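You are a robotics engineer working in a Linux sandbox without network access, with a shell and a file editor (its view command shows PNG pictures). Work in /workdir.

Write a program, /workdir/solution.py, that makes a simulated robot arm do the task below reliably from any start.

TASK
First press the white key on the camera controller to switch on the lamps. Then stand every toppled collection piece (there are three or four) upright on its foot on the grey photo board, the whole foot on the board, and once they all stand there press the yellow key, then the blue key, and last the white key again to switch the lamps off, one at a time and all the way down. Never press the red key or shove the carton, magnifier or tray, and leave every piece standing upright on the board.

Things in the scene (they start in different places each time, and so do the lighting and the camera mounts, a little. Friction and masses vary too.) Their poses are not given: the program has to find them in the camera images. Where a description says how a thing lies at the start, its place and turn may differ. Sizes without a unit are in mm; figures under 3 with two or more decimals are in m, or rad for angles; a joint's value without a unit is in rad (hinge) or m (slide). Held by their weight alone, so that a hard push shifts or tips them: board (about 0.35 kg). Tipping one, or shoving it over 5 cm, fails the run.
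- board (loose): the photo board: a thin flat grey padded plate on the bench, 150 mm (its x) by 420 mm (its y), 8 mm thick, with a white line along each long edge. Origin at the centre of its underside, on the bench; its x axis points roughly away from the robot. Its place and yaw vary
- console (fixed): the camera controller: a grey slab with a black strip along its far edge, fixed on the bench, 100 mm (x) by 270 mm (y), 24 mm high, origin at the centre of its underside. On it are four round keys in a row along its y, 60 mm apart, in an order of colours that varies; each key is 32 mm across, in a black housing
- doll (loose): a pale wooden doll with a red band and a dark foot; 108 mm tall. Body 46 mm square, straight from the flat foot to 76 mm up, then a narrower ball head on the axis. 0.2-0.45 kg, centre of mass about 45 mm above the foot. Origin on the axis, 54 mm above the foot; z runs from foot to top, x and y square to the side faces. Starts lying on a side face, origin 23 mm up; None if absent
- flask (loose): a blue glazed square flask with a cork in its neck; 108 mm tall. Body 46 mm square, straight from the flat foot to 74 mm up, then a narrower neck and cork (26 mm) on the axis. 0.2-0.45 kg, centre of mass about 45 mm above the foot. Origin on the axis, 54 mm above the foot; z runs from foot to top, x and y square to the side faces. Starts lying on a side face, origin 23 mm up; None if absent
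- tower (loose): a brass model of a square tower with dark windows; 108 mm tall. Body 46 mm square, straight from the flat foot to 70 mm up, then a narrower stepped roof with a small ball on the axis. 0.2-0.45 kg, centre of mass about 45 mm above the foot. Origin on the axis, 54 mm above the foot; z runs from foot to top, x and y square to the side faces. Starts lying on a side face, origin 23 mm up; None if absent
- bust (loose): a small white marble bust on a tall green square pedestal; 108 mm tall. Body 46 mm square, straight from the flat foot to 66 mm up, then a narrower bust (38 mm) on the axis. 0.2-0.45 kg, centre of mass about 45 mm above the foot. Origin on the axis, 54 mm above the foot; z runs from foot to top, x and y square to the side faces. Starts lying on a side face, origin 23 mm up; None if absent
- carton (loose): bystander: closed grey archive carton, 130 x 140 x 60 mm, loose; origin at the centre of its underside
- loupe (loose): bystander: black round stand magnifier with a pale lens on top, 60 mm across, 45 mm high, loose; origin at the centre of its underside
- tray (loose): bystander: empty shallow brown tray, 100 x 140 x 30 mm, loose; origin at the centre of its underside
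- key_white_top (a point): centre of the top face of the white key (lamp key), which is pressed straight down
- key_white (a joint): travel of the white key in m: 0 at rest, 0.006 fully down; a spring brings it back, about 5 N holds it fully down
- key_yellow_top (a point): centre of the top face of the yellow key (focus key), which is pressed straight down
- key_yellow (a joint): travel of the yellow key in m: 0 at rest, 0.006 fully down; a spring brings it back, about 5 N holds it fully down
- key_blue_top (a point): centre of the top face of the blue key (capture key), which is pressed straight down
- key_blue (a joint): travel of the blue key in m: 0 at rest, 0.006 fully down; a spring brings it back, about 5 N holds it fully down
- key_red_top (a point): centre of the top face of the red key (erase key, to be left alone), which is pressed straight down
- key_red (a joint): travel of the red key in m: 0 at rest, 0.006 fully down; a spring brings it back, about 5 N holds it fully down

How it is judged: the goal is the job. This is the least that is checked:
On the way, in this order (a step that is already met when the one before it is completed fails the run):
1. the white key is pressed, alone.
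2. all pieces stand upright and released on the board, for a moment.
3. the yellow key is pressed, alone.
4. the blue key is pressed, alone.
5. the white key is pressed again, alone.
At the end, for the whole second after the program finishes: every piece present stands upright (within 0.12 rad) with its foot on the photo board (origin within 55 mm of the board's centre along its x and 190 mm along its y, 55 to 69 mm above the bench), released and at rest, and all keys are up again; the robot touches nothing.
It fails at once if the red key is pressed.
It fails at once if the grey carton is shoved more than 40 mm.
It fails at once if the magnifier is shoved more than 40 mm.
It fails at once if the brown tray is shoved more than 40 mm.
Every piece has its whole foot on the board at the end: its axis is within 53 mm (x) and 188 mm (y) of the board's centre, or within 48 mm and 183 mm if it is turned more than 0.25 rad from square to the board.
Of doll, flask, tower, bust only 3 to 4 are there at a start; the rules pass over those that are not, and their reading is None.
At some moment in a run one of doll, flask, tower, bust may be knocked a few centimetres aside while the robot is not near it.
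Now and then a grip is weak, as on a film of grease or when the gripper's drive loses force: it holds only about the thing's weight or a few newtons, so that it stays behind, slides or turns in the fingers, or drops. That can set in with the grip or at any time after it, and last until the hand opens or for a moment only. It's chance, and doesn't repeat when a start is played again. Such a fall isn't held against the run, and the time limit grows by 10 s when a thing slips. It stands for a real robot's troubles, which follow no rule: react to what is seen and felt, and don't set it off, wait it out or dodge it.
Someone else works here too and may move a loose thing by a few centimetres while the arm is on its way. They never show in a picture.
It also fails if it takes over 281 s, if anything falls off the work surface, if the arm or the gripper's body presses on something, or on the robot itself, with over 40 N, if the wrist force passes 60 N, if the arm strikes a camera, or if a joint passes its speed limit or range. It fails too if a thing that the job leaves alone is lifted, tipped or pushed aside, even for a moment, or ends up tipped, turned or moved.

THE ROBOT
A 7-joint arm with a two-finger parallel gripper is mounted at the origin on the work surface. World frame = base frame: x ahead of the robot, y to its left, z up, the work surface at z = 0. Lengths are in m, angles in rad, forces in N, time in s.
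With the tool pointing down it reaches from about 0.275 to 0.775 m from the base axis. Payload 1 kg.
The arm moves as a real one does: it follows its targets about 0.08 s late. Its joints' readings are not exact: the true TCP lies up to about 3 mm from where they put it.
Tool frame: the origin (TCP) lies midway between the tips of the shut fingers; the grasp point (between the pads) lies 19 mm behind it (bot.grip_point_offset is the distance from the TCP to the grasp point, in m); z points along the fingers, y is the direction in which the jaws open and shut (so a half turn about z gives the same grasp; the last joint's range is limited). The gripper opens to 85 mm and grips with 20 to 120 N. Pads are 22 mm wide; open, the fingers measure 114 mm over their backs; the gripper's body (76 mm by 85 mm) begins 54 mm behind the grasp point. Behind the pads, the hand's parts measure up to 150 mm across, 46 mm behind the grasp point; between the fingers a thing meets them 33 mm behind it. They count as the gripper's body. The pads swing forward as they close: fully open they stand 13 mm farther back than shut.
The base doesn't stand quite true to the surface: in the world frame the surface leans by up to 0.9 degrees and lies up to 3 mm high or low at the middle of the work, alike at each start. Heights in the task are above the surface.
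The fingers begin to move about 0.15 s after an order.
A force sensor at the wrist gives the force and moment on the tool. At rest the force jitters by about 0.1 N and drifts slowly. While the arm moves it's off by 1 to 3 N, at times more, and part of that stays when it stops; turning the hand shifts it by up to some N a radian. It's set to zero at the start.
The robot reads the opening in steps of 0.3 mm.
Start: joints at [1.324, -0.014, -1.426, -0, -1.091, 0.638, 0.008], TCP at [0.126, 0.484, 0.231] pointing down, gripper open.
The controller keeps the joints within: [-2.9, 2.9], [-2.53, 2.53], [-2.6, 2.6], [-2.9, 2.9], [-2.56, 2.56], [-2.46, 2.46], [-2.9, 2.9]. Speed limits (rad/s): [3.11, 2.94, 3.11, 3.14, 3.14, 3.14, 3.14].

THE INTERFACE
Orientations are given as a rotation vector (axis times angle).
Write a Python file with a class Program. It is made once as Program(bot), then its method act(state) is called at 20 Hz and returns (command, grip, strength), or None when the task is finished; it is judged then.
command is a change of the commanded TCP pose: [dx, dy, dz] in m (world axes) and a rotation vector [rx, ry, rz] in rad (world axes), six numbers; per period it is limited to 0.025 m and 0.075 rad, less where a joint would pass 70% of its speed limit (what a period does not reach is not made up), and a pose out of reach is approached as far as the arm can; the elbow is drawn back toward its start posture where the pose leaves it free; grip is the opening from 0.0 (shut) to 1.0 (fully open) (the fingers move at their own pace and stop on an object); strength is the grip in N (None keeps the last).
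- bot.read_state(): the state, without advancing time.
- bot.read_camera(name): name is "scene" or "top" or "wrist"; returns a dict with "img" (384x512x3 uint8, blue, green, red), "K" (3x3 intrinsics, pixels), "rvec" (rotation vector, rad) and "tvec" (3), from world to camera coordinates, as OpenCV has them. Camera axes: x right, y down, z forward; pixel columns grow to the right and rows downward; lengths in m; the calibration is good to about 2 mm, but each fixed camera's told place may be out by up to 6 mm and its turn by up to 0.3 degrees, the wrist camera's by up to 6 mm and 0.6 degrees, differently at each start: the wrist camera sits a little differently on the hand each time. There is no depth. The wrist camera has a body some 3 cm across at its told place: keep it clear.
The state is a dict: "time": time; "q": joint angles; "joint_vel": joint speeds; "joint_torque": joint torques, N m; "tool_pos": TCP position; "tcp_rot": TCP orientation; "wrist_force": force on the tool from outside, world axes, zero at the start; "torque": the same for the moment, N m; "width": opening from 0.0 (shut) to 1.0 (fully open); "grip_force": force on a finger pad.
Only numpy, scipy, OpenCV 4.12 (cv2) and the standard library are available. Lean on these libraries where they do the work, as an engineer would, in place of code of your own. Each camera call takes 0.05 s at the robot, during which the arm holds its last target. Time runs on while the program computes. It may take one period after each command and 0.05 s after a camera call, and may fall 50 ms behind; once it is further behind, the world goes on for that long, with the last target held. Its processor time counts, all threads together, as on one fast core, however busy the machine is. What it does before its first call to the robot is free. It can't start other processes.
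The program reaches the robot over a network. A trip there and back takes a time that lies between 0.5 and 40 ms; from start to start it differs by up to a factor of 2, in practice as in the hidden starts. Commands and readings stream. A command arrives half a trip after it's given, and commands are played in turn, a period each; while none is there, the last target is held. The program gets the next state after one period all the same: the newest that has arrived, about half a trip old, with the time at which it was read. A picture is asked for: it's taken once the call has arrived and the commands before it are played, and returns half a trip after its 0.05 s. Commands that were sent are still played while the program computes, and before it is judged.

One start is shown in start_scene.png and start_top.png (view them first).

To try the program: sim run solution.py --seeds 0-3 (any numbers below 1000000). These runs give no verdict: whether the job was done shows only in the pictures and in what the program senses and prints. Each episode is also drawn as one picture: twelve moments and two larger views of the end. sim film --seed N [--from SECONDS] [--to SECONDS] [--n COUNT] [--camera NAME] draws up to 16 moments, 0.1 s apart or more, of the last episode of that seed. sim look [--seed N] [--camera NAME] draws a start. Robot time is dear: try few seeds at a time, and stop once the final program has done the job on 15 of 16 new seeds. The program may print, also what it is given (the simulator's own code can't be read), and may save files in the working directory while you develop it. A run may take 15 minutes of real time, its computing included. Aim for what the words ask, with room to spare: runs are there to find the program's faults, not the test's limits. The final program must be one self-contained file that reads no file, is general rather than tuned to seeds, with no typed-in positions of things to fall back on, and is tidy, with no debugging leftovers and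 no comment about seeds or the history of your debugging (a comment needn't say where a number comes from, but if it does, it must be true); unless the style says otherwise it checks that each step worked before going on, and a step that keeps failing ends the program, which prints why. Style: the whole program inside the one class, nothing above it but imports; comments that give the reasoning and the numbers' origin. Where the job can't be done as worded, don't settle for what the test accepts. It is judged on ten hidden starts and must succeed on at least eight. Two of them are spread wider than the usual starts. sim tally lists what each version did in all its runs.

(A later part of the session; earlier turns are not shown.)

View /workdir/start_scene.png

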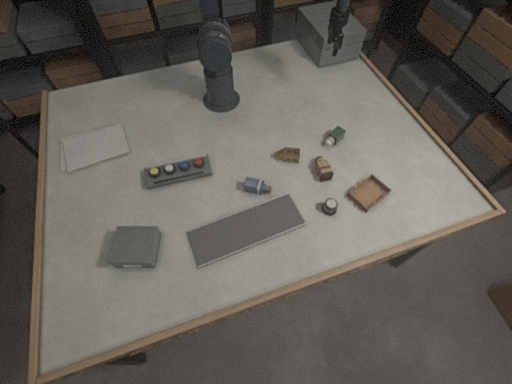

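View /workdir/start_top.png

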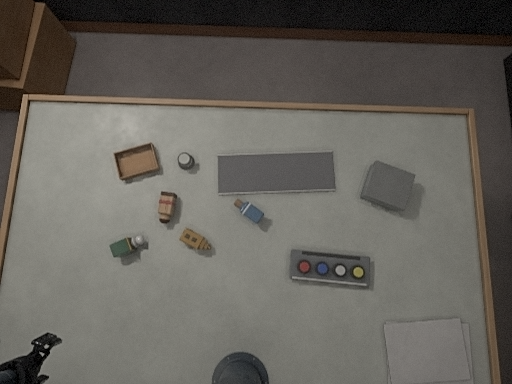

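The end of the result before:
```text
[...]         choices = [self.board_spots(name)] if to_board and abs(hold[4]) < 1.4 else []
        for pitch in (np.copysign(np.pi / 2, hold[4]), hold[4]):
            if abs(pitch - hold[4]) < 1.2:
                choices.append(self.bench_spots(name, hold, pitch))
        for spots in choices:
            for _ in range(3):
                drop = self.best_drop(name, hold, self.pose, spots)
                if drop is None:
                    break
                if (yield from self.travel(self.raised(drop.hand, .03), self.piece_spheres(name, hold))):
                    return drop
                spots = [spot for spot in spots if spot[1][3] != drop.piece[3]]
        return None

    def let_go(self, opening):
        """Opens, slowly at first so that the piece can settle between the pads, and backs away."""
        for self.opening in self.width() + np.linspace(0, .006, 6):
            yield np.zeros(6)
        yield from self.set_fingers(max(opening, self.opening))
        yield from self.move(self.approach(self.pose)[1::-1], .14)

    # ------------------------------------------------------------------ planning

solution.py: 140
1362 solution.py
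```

```bash
cd /workdir && sed -n 1,420p solution.py
```

```bash
cd /workdir && sed -n 420,880p solution.py
```

```bash
cd /workdir && sed -n 880,1400p solution.py; cat ed.py ends.py
```

```text
import itertools
from types import SimpleNamespace

import cv2
import numpy as np
from scipy.ndimage import convolve1d
from scipy.optimize import least_squares, linear_sum_assignment, minimize
from scipy.spatial.transform import Rotation


class Program:
    """Stands the toppled pieces on the photo board and works the controller's keys.

    A lying piece is gripped across its body with the hand leaning towards its head. A quarter turn
    about the jaw axis then stands it up and leaves the hand leaning the other way, clear of the
    bench. The fixed cameras find things to about 1 cm; the wrist camera, calibrated on the keys,
    refines that and watches the piece in the fingers. The bench is surveyed afresh after every
    piece, so a dropped or knocked piece is simply one more piece to do.

    The jaw axis is always level, so a pose of hand or thing is (x, y, z, yaw, pitch). The hand's
    frame is at the TCP, with z up the arm and x towards the wrist camera. A piece's frame is at its
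    centre of mass, with z from foot to top: pitch 0 stands, pitch +-pi/2 lies.
    The job is written as generators that yield one command per period.
    """

    class Failed(Exception):
        """A step kept failing; the message says which."""

    PERIOD = 0.05

    # Arm: each joint's axis and its offset from the joint before (the last offset runs on to the
    # TCP), fitted to recorded joint and TCP readings.
    AXES = np.array([(0, 0, 1), (0, 1, 0), (0, -1, 0), (0, 0, 1), (0, -1, 0), (0, 1, 0), (0, 0, 1.)])
    LINKS = np.array([(0, 0, 0), (0, 0, .289), (0, 0, .292), (0, .0078, 0), (0, 0, .4312),
                      (0, 0, .1314), (0, -.0116, .3124)])
    JOINT_RANGE = np.array([2.9, 2.53, 2.6, 2.9, 2.56, 2.46, 2.9])
    # By this model the arm is singular over the board if the hand leans this far straight at the base.
    SINGULAR_LEAN = 0.93
    TOOL_TO_HAND = np.diag([1., -1., -1.])
    FULL_OPENING = 0.085
    TRAVEL_SPEED, CARRY_SPEED = 0.36, 0.27
    # Drawn in beside the base, the arm hides none of the work from the fixed cameras.
    PARK = np.array([.24, .23, .20, .75, 0])
    # Some ten times what the heaviest piece (4.4 N, held 1 cm off its centre of mass) needs.
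    STRENGTH = 70.0

    # Sizes from the task; the heads' widths are measured in pictures and the keys' height by touch.
    PIECES = ("doll", "flask", "tower", "bust")
    SHOULDER = {"doll": .076, "flask": .074, "tower": .070, "bust": .066}
    HEAD = {"doll": .036, "flask": .026, "tower": .029, "bust": .031}
    HALF, TALL, CENTRE = 0.023, 0.108, 0.045
    SIZES = {"board": (.150, .420, .008), "carton": (.130, .140, .060), "tray": (.100, .140, .030),
             "loupe": (.060, .060, .045), "console": (.100, .270, .047)}
    KEY_HEIGHT = 0.047
    KEY_ROW = np.array([-.09, -.03, .03, .09])
    KEY_BGR = {"white": (1, 1, 1), "yellow": (.4, .95, 1), "blue": (1, .5, .4), "red": (.35, .35, 1)}

    # Paints, measured in camera pictures: hue and its tolerance in degrees, and the saturation at
    # which a pixel counts half. Bench, board and shadows are greyer than that or of another hue.
    PAINTS = {"wood": (39, 14, .10), "brass": (55, 13, .115), "red": (6, 21, .20), "brown": (22, 21, .07),
              "blue": (228, 18, .065), "green": (152, 32, .055), "gilt": (72, 40, .07), "cork": (39, 15, .11)}
    # The scene camera's colours measure about 0.7 times as strong as those of the others.
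    VIVIDNESS = {"top": 1.0, "scene": 0.7, "wrist": 1.0}
    # Looks, measured in close-up pictures: a stack of (corners, paint, bottom, top, half width at
    # the bottom, half width at the top) in mm above the foot. Twelve corners stand for round.
    SHAPES = {
        "doll": [(4, "brown", 0, 12, 23, 23), (4, "wood", 12, 30, 22, 22), (4, "red", 30, 42, 23, 23),
                 (4, "wood", 42, 73, 22, 22), (4, "wood", 73, 76, 22, 20), (12, "wood", 76, 87, 10, 17.5),
                 (12, "wood", 87, 95, 17.5, 18), (12, "brown", 95, 102, 18.5, 16), (12, "brown", 102, 107.5, 16, 9),
                 (12, "wood", 107.5, 108, 7, 7)],
        "flask": [(4, "blue", 0, 3, 18.5, 21.3), (4, "blue", 3, 56, 21.3, 21.3), (4, "pale", 56, 63, 23, 23),
                  (4, "blue", 63, 74, 21.3, 21.3), (12, "blue", 74, 86, 21, 13), (12, "cork", 86, 108, 12.5, 13)],
        "tower": [(4, "brass", 0, 70, 23, 23), (4, "brass", 70, 84, 17, 17), (4, "brass", 84, 96, 11, 11),
                  (12, "brass", 96, 108, 6.5, 5)],
        "bust": [(4, "green", 0, 60, 23, 23), (4, "gilt", 60, 66, 23, 23), (4, "green", 66, 66.1, 22.3, 22.3),
                 (12, "marble", 66.1, 80, 13, 18), (12, "marble", 80, 97, 13, 15),
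                 (12, "marble", 97, 108, 15, 7)],
        "tray": [(4, "cork", 0, 30, (50, 70), (50, 70))],
        "loupe": [(12, "black", 0, 20, 30, 23), (12, "black", 20, 44, 23, 25), (12, "lens", 44, 45, 19, 19)]}
    # The tower's windows: half width, and bottom and top of each, in mm.
    WINDOWS = (7, ((14, 29), (39, 54)))
    # The part of the bench that is searched (centre and half sizes): all in reach, inside the rim.
    FIELD = (np.array([.53, 0.]), np.array([.38, .70]))
    # A piece that is there scores about 0.3 to 1; bench and board stay below 0.1.
    SEEN = 0.2

    def __init__(self, bot):
        cv2.setNumThreads(1)  # all threads' time is charged, and the pictures are small
        self.bot = bot
        self.models = {name: self.build_model(name) for name in self.SHAPES}
        self.state = bot.read_state()
        self.posture = np.array(self.state["q"])
        self.commanded = self.measured_hand()
        self.pose = np.r_[self.commanded[:3, 3], np.arctan2(self.commanded[1, 0], self.commanded[0, 0]), 0]
        self.opening = self.FULL_OPENING
        shot = bot.read_camera("wrist")
        self.mount = self.told_mount = np.linalg.inv(self.rigid(shot["rvec"], shot["tvec"]) @ self.commanded)
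        self.camera_shift = {"top": np.zeros(3), "scene": np.zeros(3)}
        self.plane, self.heights = np.zeros(3), []
        self.things = {}  # poses by name; a piece is left out while it is in the hand
        self.keys = {}  # place in the row by colour
        self.gripped = set()  # pieces that have been felt, so surely exist
        self.unseen = set()  # pieces whose pose is only remembered
        self.refuted = {}  # where a close look did not find a piece
        self.load_view = None  # wrist picture of the held piece when its hold was last known
        self.script = self.job()

    def act(self, state):
        self.state = state
        try:
            command = next(self.script)
        except StopIteration:
            return None
        except self.Failed as reason:
            print(f"Stopped at {state['time']:.0f} s: {reason}")
            return None
        return command, self.opening / self.FULL_OPENING, self.STRENGTH

    # ------------------------------------------------------------------ the job

    def job(self):
        top = self.look("top")
        sighted = self.things["console"] = self.find_console(top)
        self.keys = self.key_order(top)
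        self.survey()
        self.align_scene_camera()
        yield from self.calibrate()
        # Now that the console is known exactly, its first sighting tells the fixed cameras' error.
        error = self.things["console"] - sighted
        for camera in self.camera_shift:
            self.camera_shift[camera] = self.camera_shift[camera] + error[:3] * [1, 1, 0]
        for name in set(self.things) - {"console"}:
            self.things[name] = self.things[name] + error * [1, 1, 0, 0, 0]
        yield from self.press("white")
        # A piece may be knocked at any time, so all are checked before each key and at the end.
        for key in ("yellow", "blue", "white"):
            yield from self.stand_all()
            yield from self.press(key)
        yield from self.stand_all()
        print(f"Done at {self.state['time']:.0f} s: {len(set(self.PIECES) & set(self.things))} pieces stand on the board.")

    def align_scene_camera(self):
        """Shifts the scene camera so that it sees the coloured things where the top camera does."""
        views, differences = [self.look("top"), self.look("scene")], []
        for name in set(self.models) & set(self.things):
            pose = self.things[name]
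            top, scene = (self.polish(self.scorer(name, [view], pose), pose, [.005, .005, 0, .05, 0])[1]
                          for view in views)
            differences.append((top - scene)[:3])
            self.things[name] = top
        if differences:
            self.camera_shift["scene"] = np.median(differences, axis=0)

    def calibrate(self):
        """Looks at the keys with the hand turned and tilted in different ways. An error in the wrist
        camera's told place turns with the hand while the keys stay put, so both can be solved for."""
        views = []
        for turn, pitch in ((1.2, -.45), (0, 0), (-1.2, -.45), (-.6, -.45), (.6, -.45), (1.2, 0), (-1.2, 0)):
            x, y, z = self.key_tops(self.things["console"]).mean(axis=0)
            if (yield from self.travel(self.backed_off(np.array([x, y, z, np.arctan2(y, x) + turn, pitch]), .13))):
                views.append(self.look("wrist"))
                if len(views) >= 3 and self.solve_mount(views):
                    return
        raise self.Failed("the wrist camera can't make out the keys")

    def press(self, key):
        """Presses a key to its stop with the shut fingertips."""
        self.opening = 0.0
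        for _ in range(2):
            console = self.things["console"]
            top = np.r_[self.key_tops(console)[self.keys[key]], console[3], 0]
            yield from self.go(self.raised(top, .04))
            yield from self.move([self.raised(top, .008)], .06)
            yield from self.settle()
            # Nearly twice the 5 N that holds a key down.
            stopped, readings = yield from self.feel_down(.021, 9)
            yield from self.wait(0.3)
            yield from self.move([self.raised(top, .04)], .1)
            # A key gives against its spring over the last 6 mm; its housing would not.
            height, force = readings[:, 0] - readings[-1, 0], readings[:, 1]
            sprung, free = force[(height > .001) & (height < .004)], force[height > .007][-8:]
            if stopped and len(sprung) and len(free) and np.median(sprung) - np.median(free) > 1:
                self.note_bench(top, readings[-1, 0] + .006 - self.KEY_HEIGHT, .002)
                return
            yield from self.calibrate()
        raise self.Failed(f"the {key} key does not go down")

    def done(self, pose):
        """Whether a piece stands on the board, 8 mm inside the limits for any turn of its foot."""
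        return not pose[4] and np.all(np.abs(self.on_board(pose)) < (.040, .175))

    def unfinished(self):
        return [name for name in self.PIECES
                if name in self.things and (name in self.unseen or not self.done(self.things[name]))]

    def all_standing(self):
        """Whether at least three pieces are in sight, among them all that were ever held, and all are done."""
        present = set(self.PIECES) & set(self.things)
        return len(present) >= 3 and present >= self.gripped and not self.unfinished()

    def stand_all(self):
        """Works until a survey shows every piece standing on the board."""
        if not self.unfinished():
            self.survey()
        tries, idle = dict.fromkeys(self.PIECES, 0), 0
        while not self.all_standing():
            if idle >= 3:
                raise self.Failed("a piece can't be found")
            yield from self.go(self.PARK)
            self.survey()
            names = [name for name in self.unfinished() if tries[name] < 6]
            if self.unfinished() and not names:
                raise self.Failed(f"six tries did not stand up the {' and the '.join(self.unfinished())}")
            idle = 0 if names else idle + 1
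            if names:
                name = min(names, key=lambda name: 6 * tries[name] + self.difficulty(name))
                tries[name] += 1
                trouble = yield from self.handle(name)
                if trouble:
                    print(f"{self.state['time']:.0f} s, {name}: {trouble}")

    def difficulty(self, name):
        """Orders the work. A lost piece comes first, then one knocked out of the row, then the one that
        is easiest to grip: taking it away makes room round the rest."""
        if name in self.unseen:
            return -5
        if not self.things[name][4]:
            return 0
        return min((grip.cost for grip in self.body_grips(name, (.26, .62))), default=20)

    def handle(self, name):
        """One go at a piece. Returns what went wrong, if anything; the hand ends empty and clear."""
        grip = yield from self.aim(name)
        if grip is None:
            return "no safe grip" if name in self.unfinished() else None if name in self.things else "not there"
        standoff, over, hand = self.approach(grip.hand)
        self.opening = grip.opening
        yield from self.move([over], .12)
        yield from self.settle()
        # In a tight spot go slowly enough to stop if a finger lands on something.
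        if not (yield from self.move([hand], .06 if grip.gap > .006 else .014, guard=9)):
            yield from self.move([over, standoff], .1)
            return "a finger met something on the way in"
        yield from self.settle()
        yield from self.set_fingers(0.0)
        if not -.010 < self.width() - grip.thickness < .008:
            yield from self.let_go(grip.opening)
            return "the fingers did not close on it"
        self.gripped.add(name)
        if grip.pull is not None:
            free = yield from self.move([hand + grip.pull], .04, guard=12)
            yield from self.let_go(grip.opening)
            del self.things[name]
            return None if free else "it stuck while being pulled clear"
        del self.things[name]
        return (yield from self.carry(name, grip))

    def aim(self, name):
        """Brings the hand to a stand-off from which a fresh close look confirms the plan. Returns it."""
        grip = None if name in self.unseen else self.plan(name)
        for _ in range(4):
            if grip:
                self.opening, goal = grip.opening, self.approach(grip.hand)[0]
            else:  # a close look from above may show what the fixed cameras can't
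                x, y, z = self.things[name][:3]
                goal = np.array([x, y, z + .13, np.arctan2(y, x), 0])
            if not (yield from self.travel(goal)):
                return None
            self.check_moved()
            if not self.look_closely(name) or self.done(self.things[name]):
                return None
            planned, grip = grip, self.plan(name)
            if grip is None and planned is None:
                return None
            if grip and self.at_standoff(grip):
                return grip
        return None

    def carry(self, name, grip):
        """Lifts a gripped piece and sets it down. Its place in the fingers is looked at after every
        move; if it has slid or turned, the setting down is planned again for how it is now held."""
        hold, drop = grip.hold, None
        self.load_view = self.look("wrist")
        yield from self.move([self.raised(self.pose, .065)], .12 if grip.gap > .006 else .06)
        yield from self.wait(0.1)
        if self.width() > .01 and self.state["grip_force"] < self.STRENGTH / 4:
            # Carried like this it could fall on a key or a bystander.
            yield from self.move([self.raised(grip.hand, .004)], .04, guard=9)
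            yield from self.let_go(grip.opening)
            return "the grip felt weak, so it was put back"
        for attempt in range(9):
            seen = self.look_at_load(name, hold)
            if seen is None:
                break
            if drop is None or seen is not hold or (attempt < 5 and self.check_moved()):
                hold = seen
                drop = yield from self.bring(name, hold, grip.to_board and attempt < 6)
                if drop is None:
                    break
                continue
            yield from self.move([self.raised(drop.hand, .010 if hold is grip.hold else .015)], .05, guard=9)
            yield from self.wait(0.15)
            touched, readings = yield from self.feel_down(.024, 5)
            seen = self.look_at_load(name, hold)
            # A piece topples at 0.47 rad (half its width over the height of its centre of mass).
            if seen is None or drop.piece[4] or abs(self.pose[4] + seen[4]) < .2:
                if touched and seen is grip.hold:
                    self.note_bench(drop.piece, self.bench(drop.piece) + readings[-1, 0] - drop.hand[2], .004)
                yield from self.let_go(drop.opening)
                self.things[name] = self.resting(name, drop.piece, drop.piece[3] + np.pi * (drop.piece[4] < 0),
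                                                 np.pi / 2 * bool(drop.piece[4]))
                self.unseen.add(name)
                return None if hold is grip.hold else "it slipped in the fingers and was set down as it hung"
            yield from self.move([self.raised(drop.hand, .035)], .08)
        if self.width() > .01:  # still something in the fingers: lower it rather than drop it
            yield from self.feel_down(self.headroom(self.pose, self.hand_spheres(self.width()))[0] - .004, 4)
        yield from self.let_go(grip.opening)
        return "lost hold of it"

    def bring(self, name, hold, to_board):
        """Carries a piece to just above a place for it: upright on the board if the hold allows,
        else lying on the bench, else on the bench as it hangs. Returns the place, or None."""
        choices = [self.board_spots(name)] if to_board and abs(hold[4]) < 1.4 else []
        for pitch in (np.copysign(np.pi / 2, hold[4]), hold[4]):
            if abs(pitch - hold[4]) < 1.2:
                choices.append(self.bench_spots(name, hold, pitch))
        for spots in choices:
            for _ in range(3):
                drop = self.best_drop(name, hold, self.pose, spots)
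                if drop is None:
                    break
                if (yield from self.travel(self.raised(drop.hand, .03), self.piece_spheres(name, hold))):
                    return drop
                spots = [spot for spot in spots if spot[1][3] != drop.piece[3]]
        return None

    def let_go(self, opening):
        """Opens, slowly at first so that the piece can settle between the pads, and backs away."""
        for self.opening in self.width() + np.linspace(0, .006, 6):
            yield np.zeros(6)
        yield from self.set_fingers(max(opening, self.opening))
        yield from self.move(self.approach(self.pose)[1::-1], .14)

    # ------------------------------------------------------------------ planning

    def timed(self, waypoints, speed, blend=0.7):
        """One pose per period along the waypoints. Averaging over `blend` seconds rounds the corners
        and eases start and stop, without which the arm overshoots by several mm."""
        waypoints = np.array(waypoints)
        legs = np.diff(waypoints, axis=0)
        # A radian counts as 0.27 m: at travel speed that turns just below the limit of 1.5 rad/s.
        lengths = np.maximum(np.linalg.norm(legs[:, :3], axis=1), 0.27 * np.linalg.norm(legs[:, 3:], axis=1))
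        times = np.r_[0, np.cumsum(lengths / speed + 1e-6)]
        ticks = np.arange(-blend / 2, times[-1] + blend / 2 + self.PERIOD, self.PERIOD)
        poses = np.array([np.interp(ticks, times, column) for column in waypoints.T]).T
        window = np.hanning(int(blend / self.PERIOD) | 1)
        return convolve1d(poses, window / window.sum(), axis=0, mode="nearest")[1:]

    def joint_rate(self, path):
        """The highest joint speed along a path; infinite if the arm can't follow it."""
        q, rate = np.array(self.state["q"]), 0.0
        for pose in path[::3]:
            last, q = q, self.joints_for(pose, q)
            if q is None:
                return np.inf
            rate = max(rate, np.abs(q - last).max() / (3 * self.PERIOD))
        return rate

    def route(self, goal, load=None):
        """A free path, or None. A `load` (its spheres) is kept low and away from things it could harm
        by falling."""
        start = self.pose
        spheres = self.hand_spheres(self.opening) if load is None else np.vstack([self.hand_spheres(.046), load])
        speed = self.TRAVEL_SPEED if load is None else self.CARRY_SPEED
        margin = min(.02, self.clearance([start, goal], spheres).min() - .002)
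        floor = min(.02, self.headroom([start, goal], spheres).min() - .002)
        options = []
        for lift, out, level in itertools.product((0, .04, .08, .13, .19), (0, .07, -.07, .14, -.14), (False, True)):
            stops = np.array([start, (start + goal) / 2, goal])
            stops[:, 2] = np.maximum(stops[:, 2], min(start[2], goal[2]) + lift)
            stops[1, :2] *= 1 + out / np.linalg.norm(stops[1, :2])
            stops[1, 4] *= not level
            path = self.timed([start, *stops, goal], speed)
            cost = len(path) * self.PERIOD + 3 * lift + abs(out) + 0.1 * level
            if load is not None:
                below = path[::2] * [1, 1, 0, 0, 0]
                cost += 8 * lift + 8 * (.05 - self.clearance(below, np.array([[0, 0, .03, .04]]), ["board"])).sum()
            options.append((cost, path, stops))
        for _, path, stops in sorted(options, key=lambda option: option[0]):
            if self.clearance(path[::2], spheres).min() < margin or self.headroom(path[::2], spheres).min() < floor:
                continue
            # The controller drops motion beyond about 2.1 rad/s; a far higher rate means a singularity.
            rate = self.joint_rate(path)
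            if rate < 4:
                return self.timed([start, *stops, goal], speed / max(1, rate / 1.6), 0.7 * max(1, rate / 1.6))
        return None

    def approach(self, hand):
        """Waypoints in to a grip: a stand-off from which the wrist camera sees the piece, then
        straight down, which sweeps the least room."""
        return np.array([self.backed_off(self.raised(hand, .025), .075), self.raised(hand, .05), hand])

    def at_standoff(self, grip):
        return np.all(np.abs(self.approach(grip.hand)[0] - self.pose) < (.03, .03, .03, .25, .2))

    @staticmethod
    def risk(gap):
        """The cost of a gap, in the same rough unit as seconds; hand and vision err by about 2 mm."""
        return 15 * np.exp(-gap / .003)

    def hold_for(self, side, lean, along, above):
        """A piece's pose in the hand. The grasp point is `along` from its foot and `above` its axis (as
        it lies), the hand leans by `lean` towards the head; side 1 has the camera on the head's side."""
        hold = np.array([0, 0, 0, 0, side * (np.pi / 2 - lean)])
        hold[:3] = ([0, 0, self.bot.grip_point_offset]
                    - self.frame(hold)[:3, :3] @ [-side * above, 0, along - self.CENTRE])
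        return hold

    def best_grip(self, name, piece, holds, costs, thickness):
        """The cheapest free way to take one of several like holds, or None. In a tight spot the hand
```

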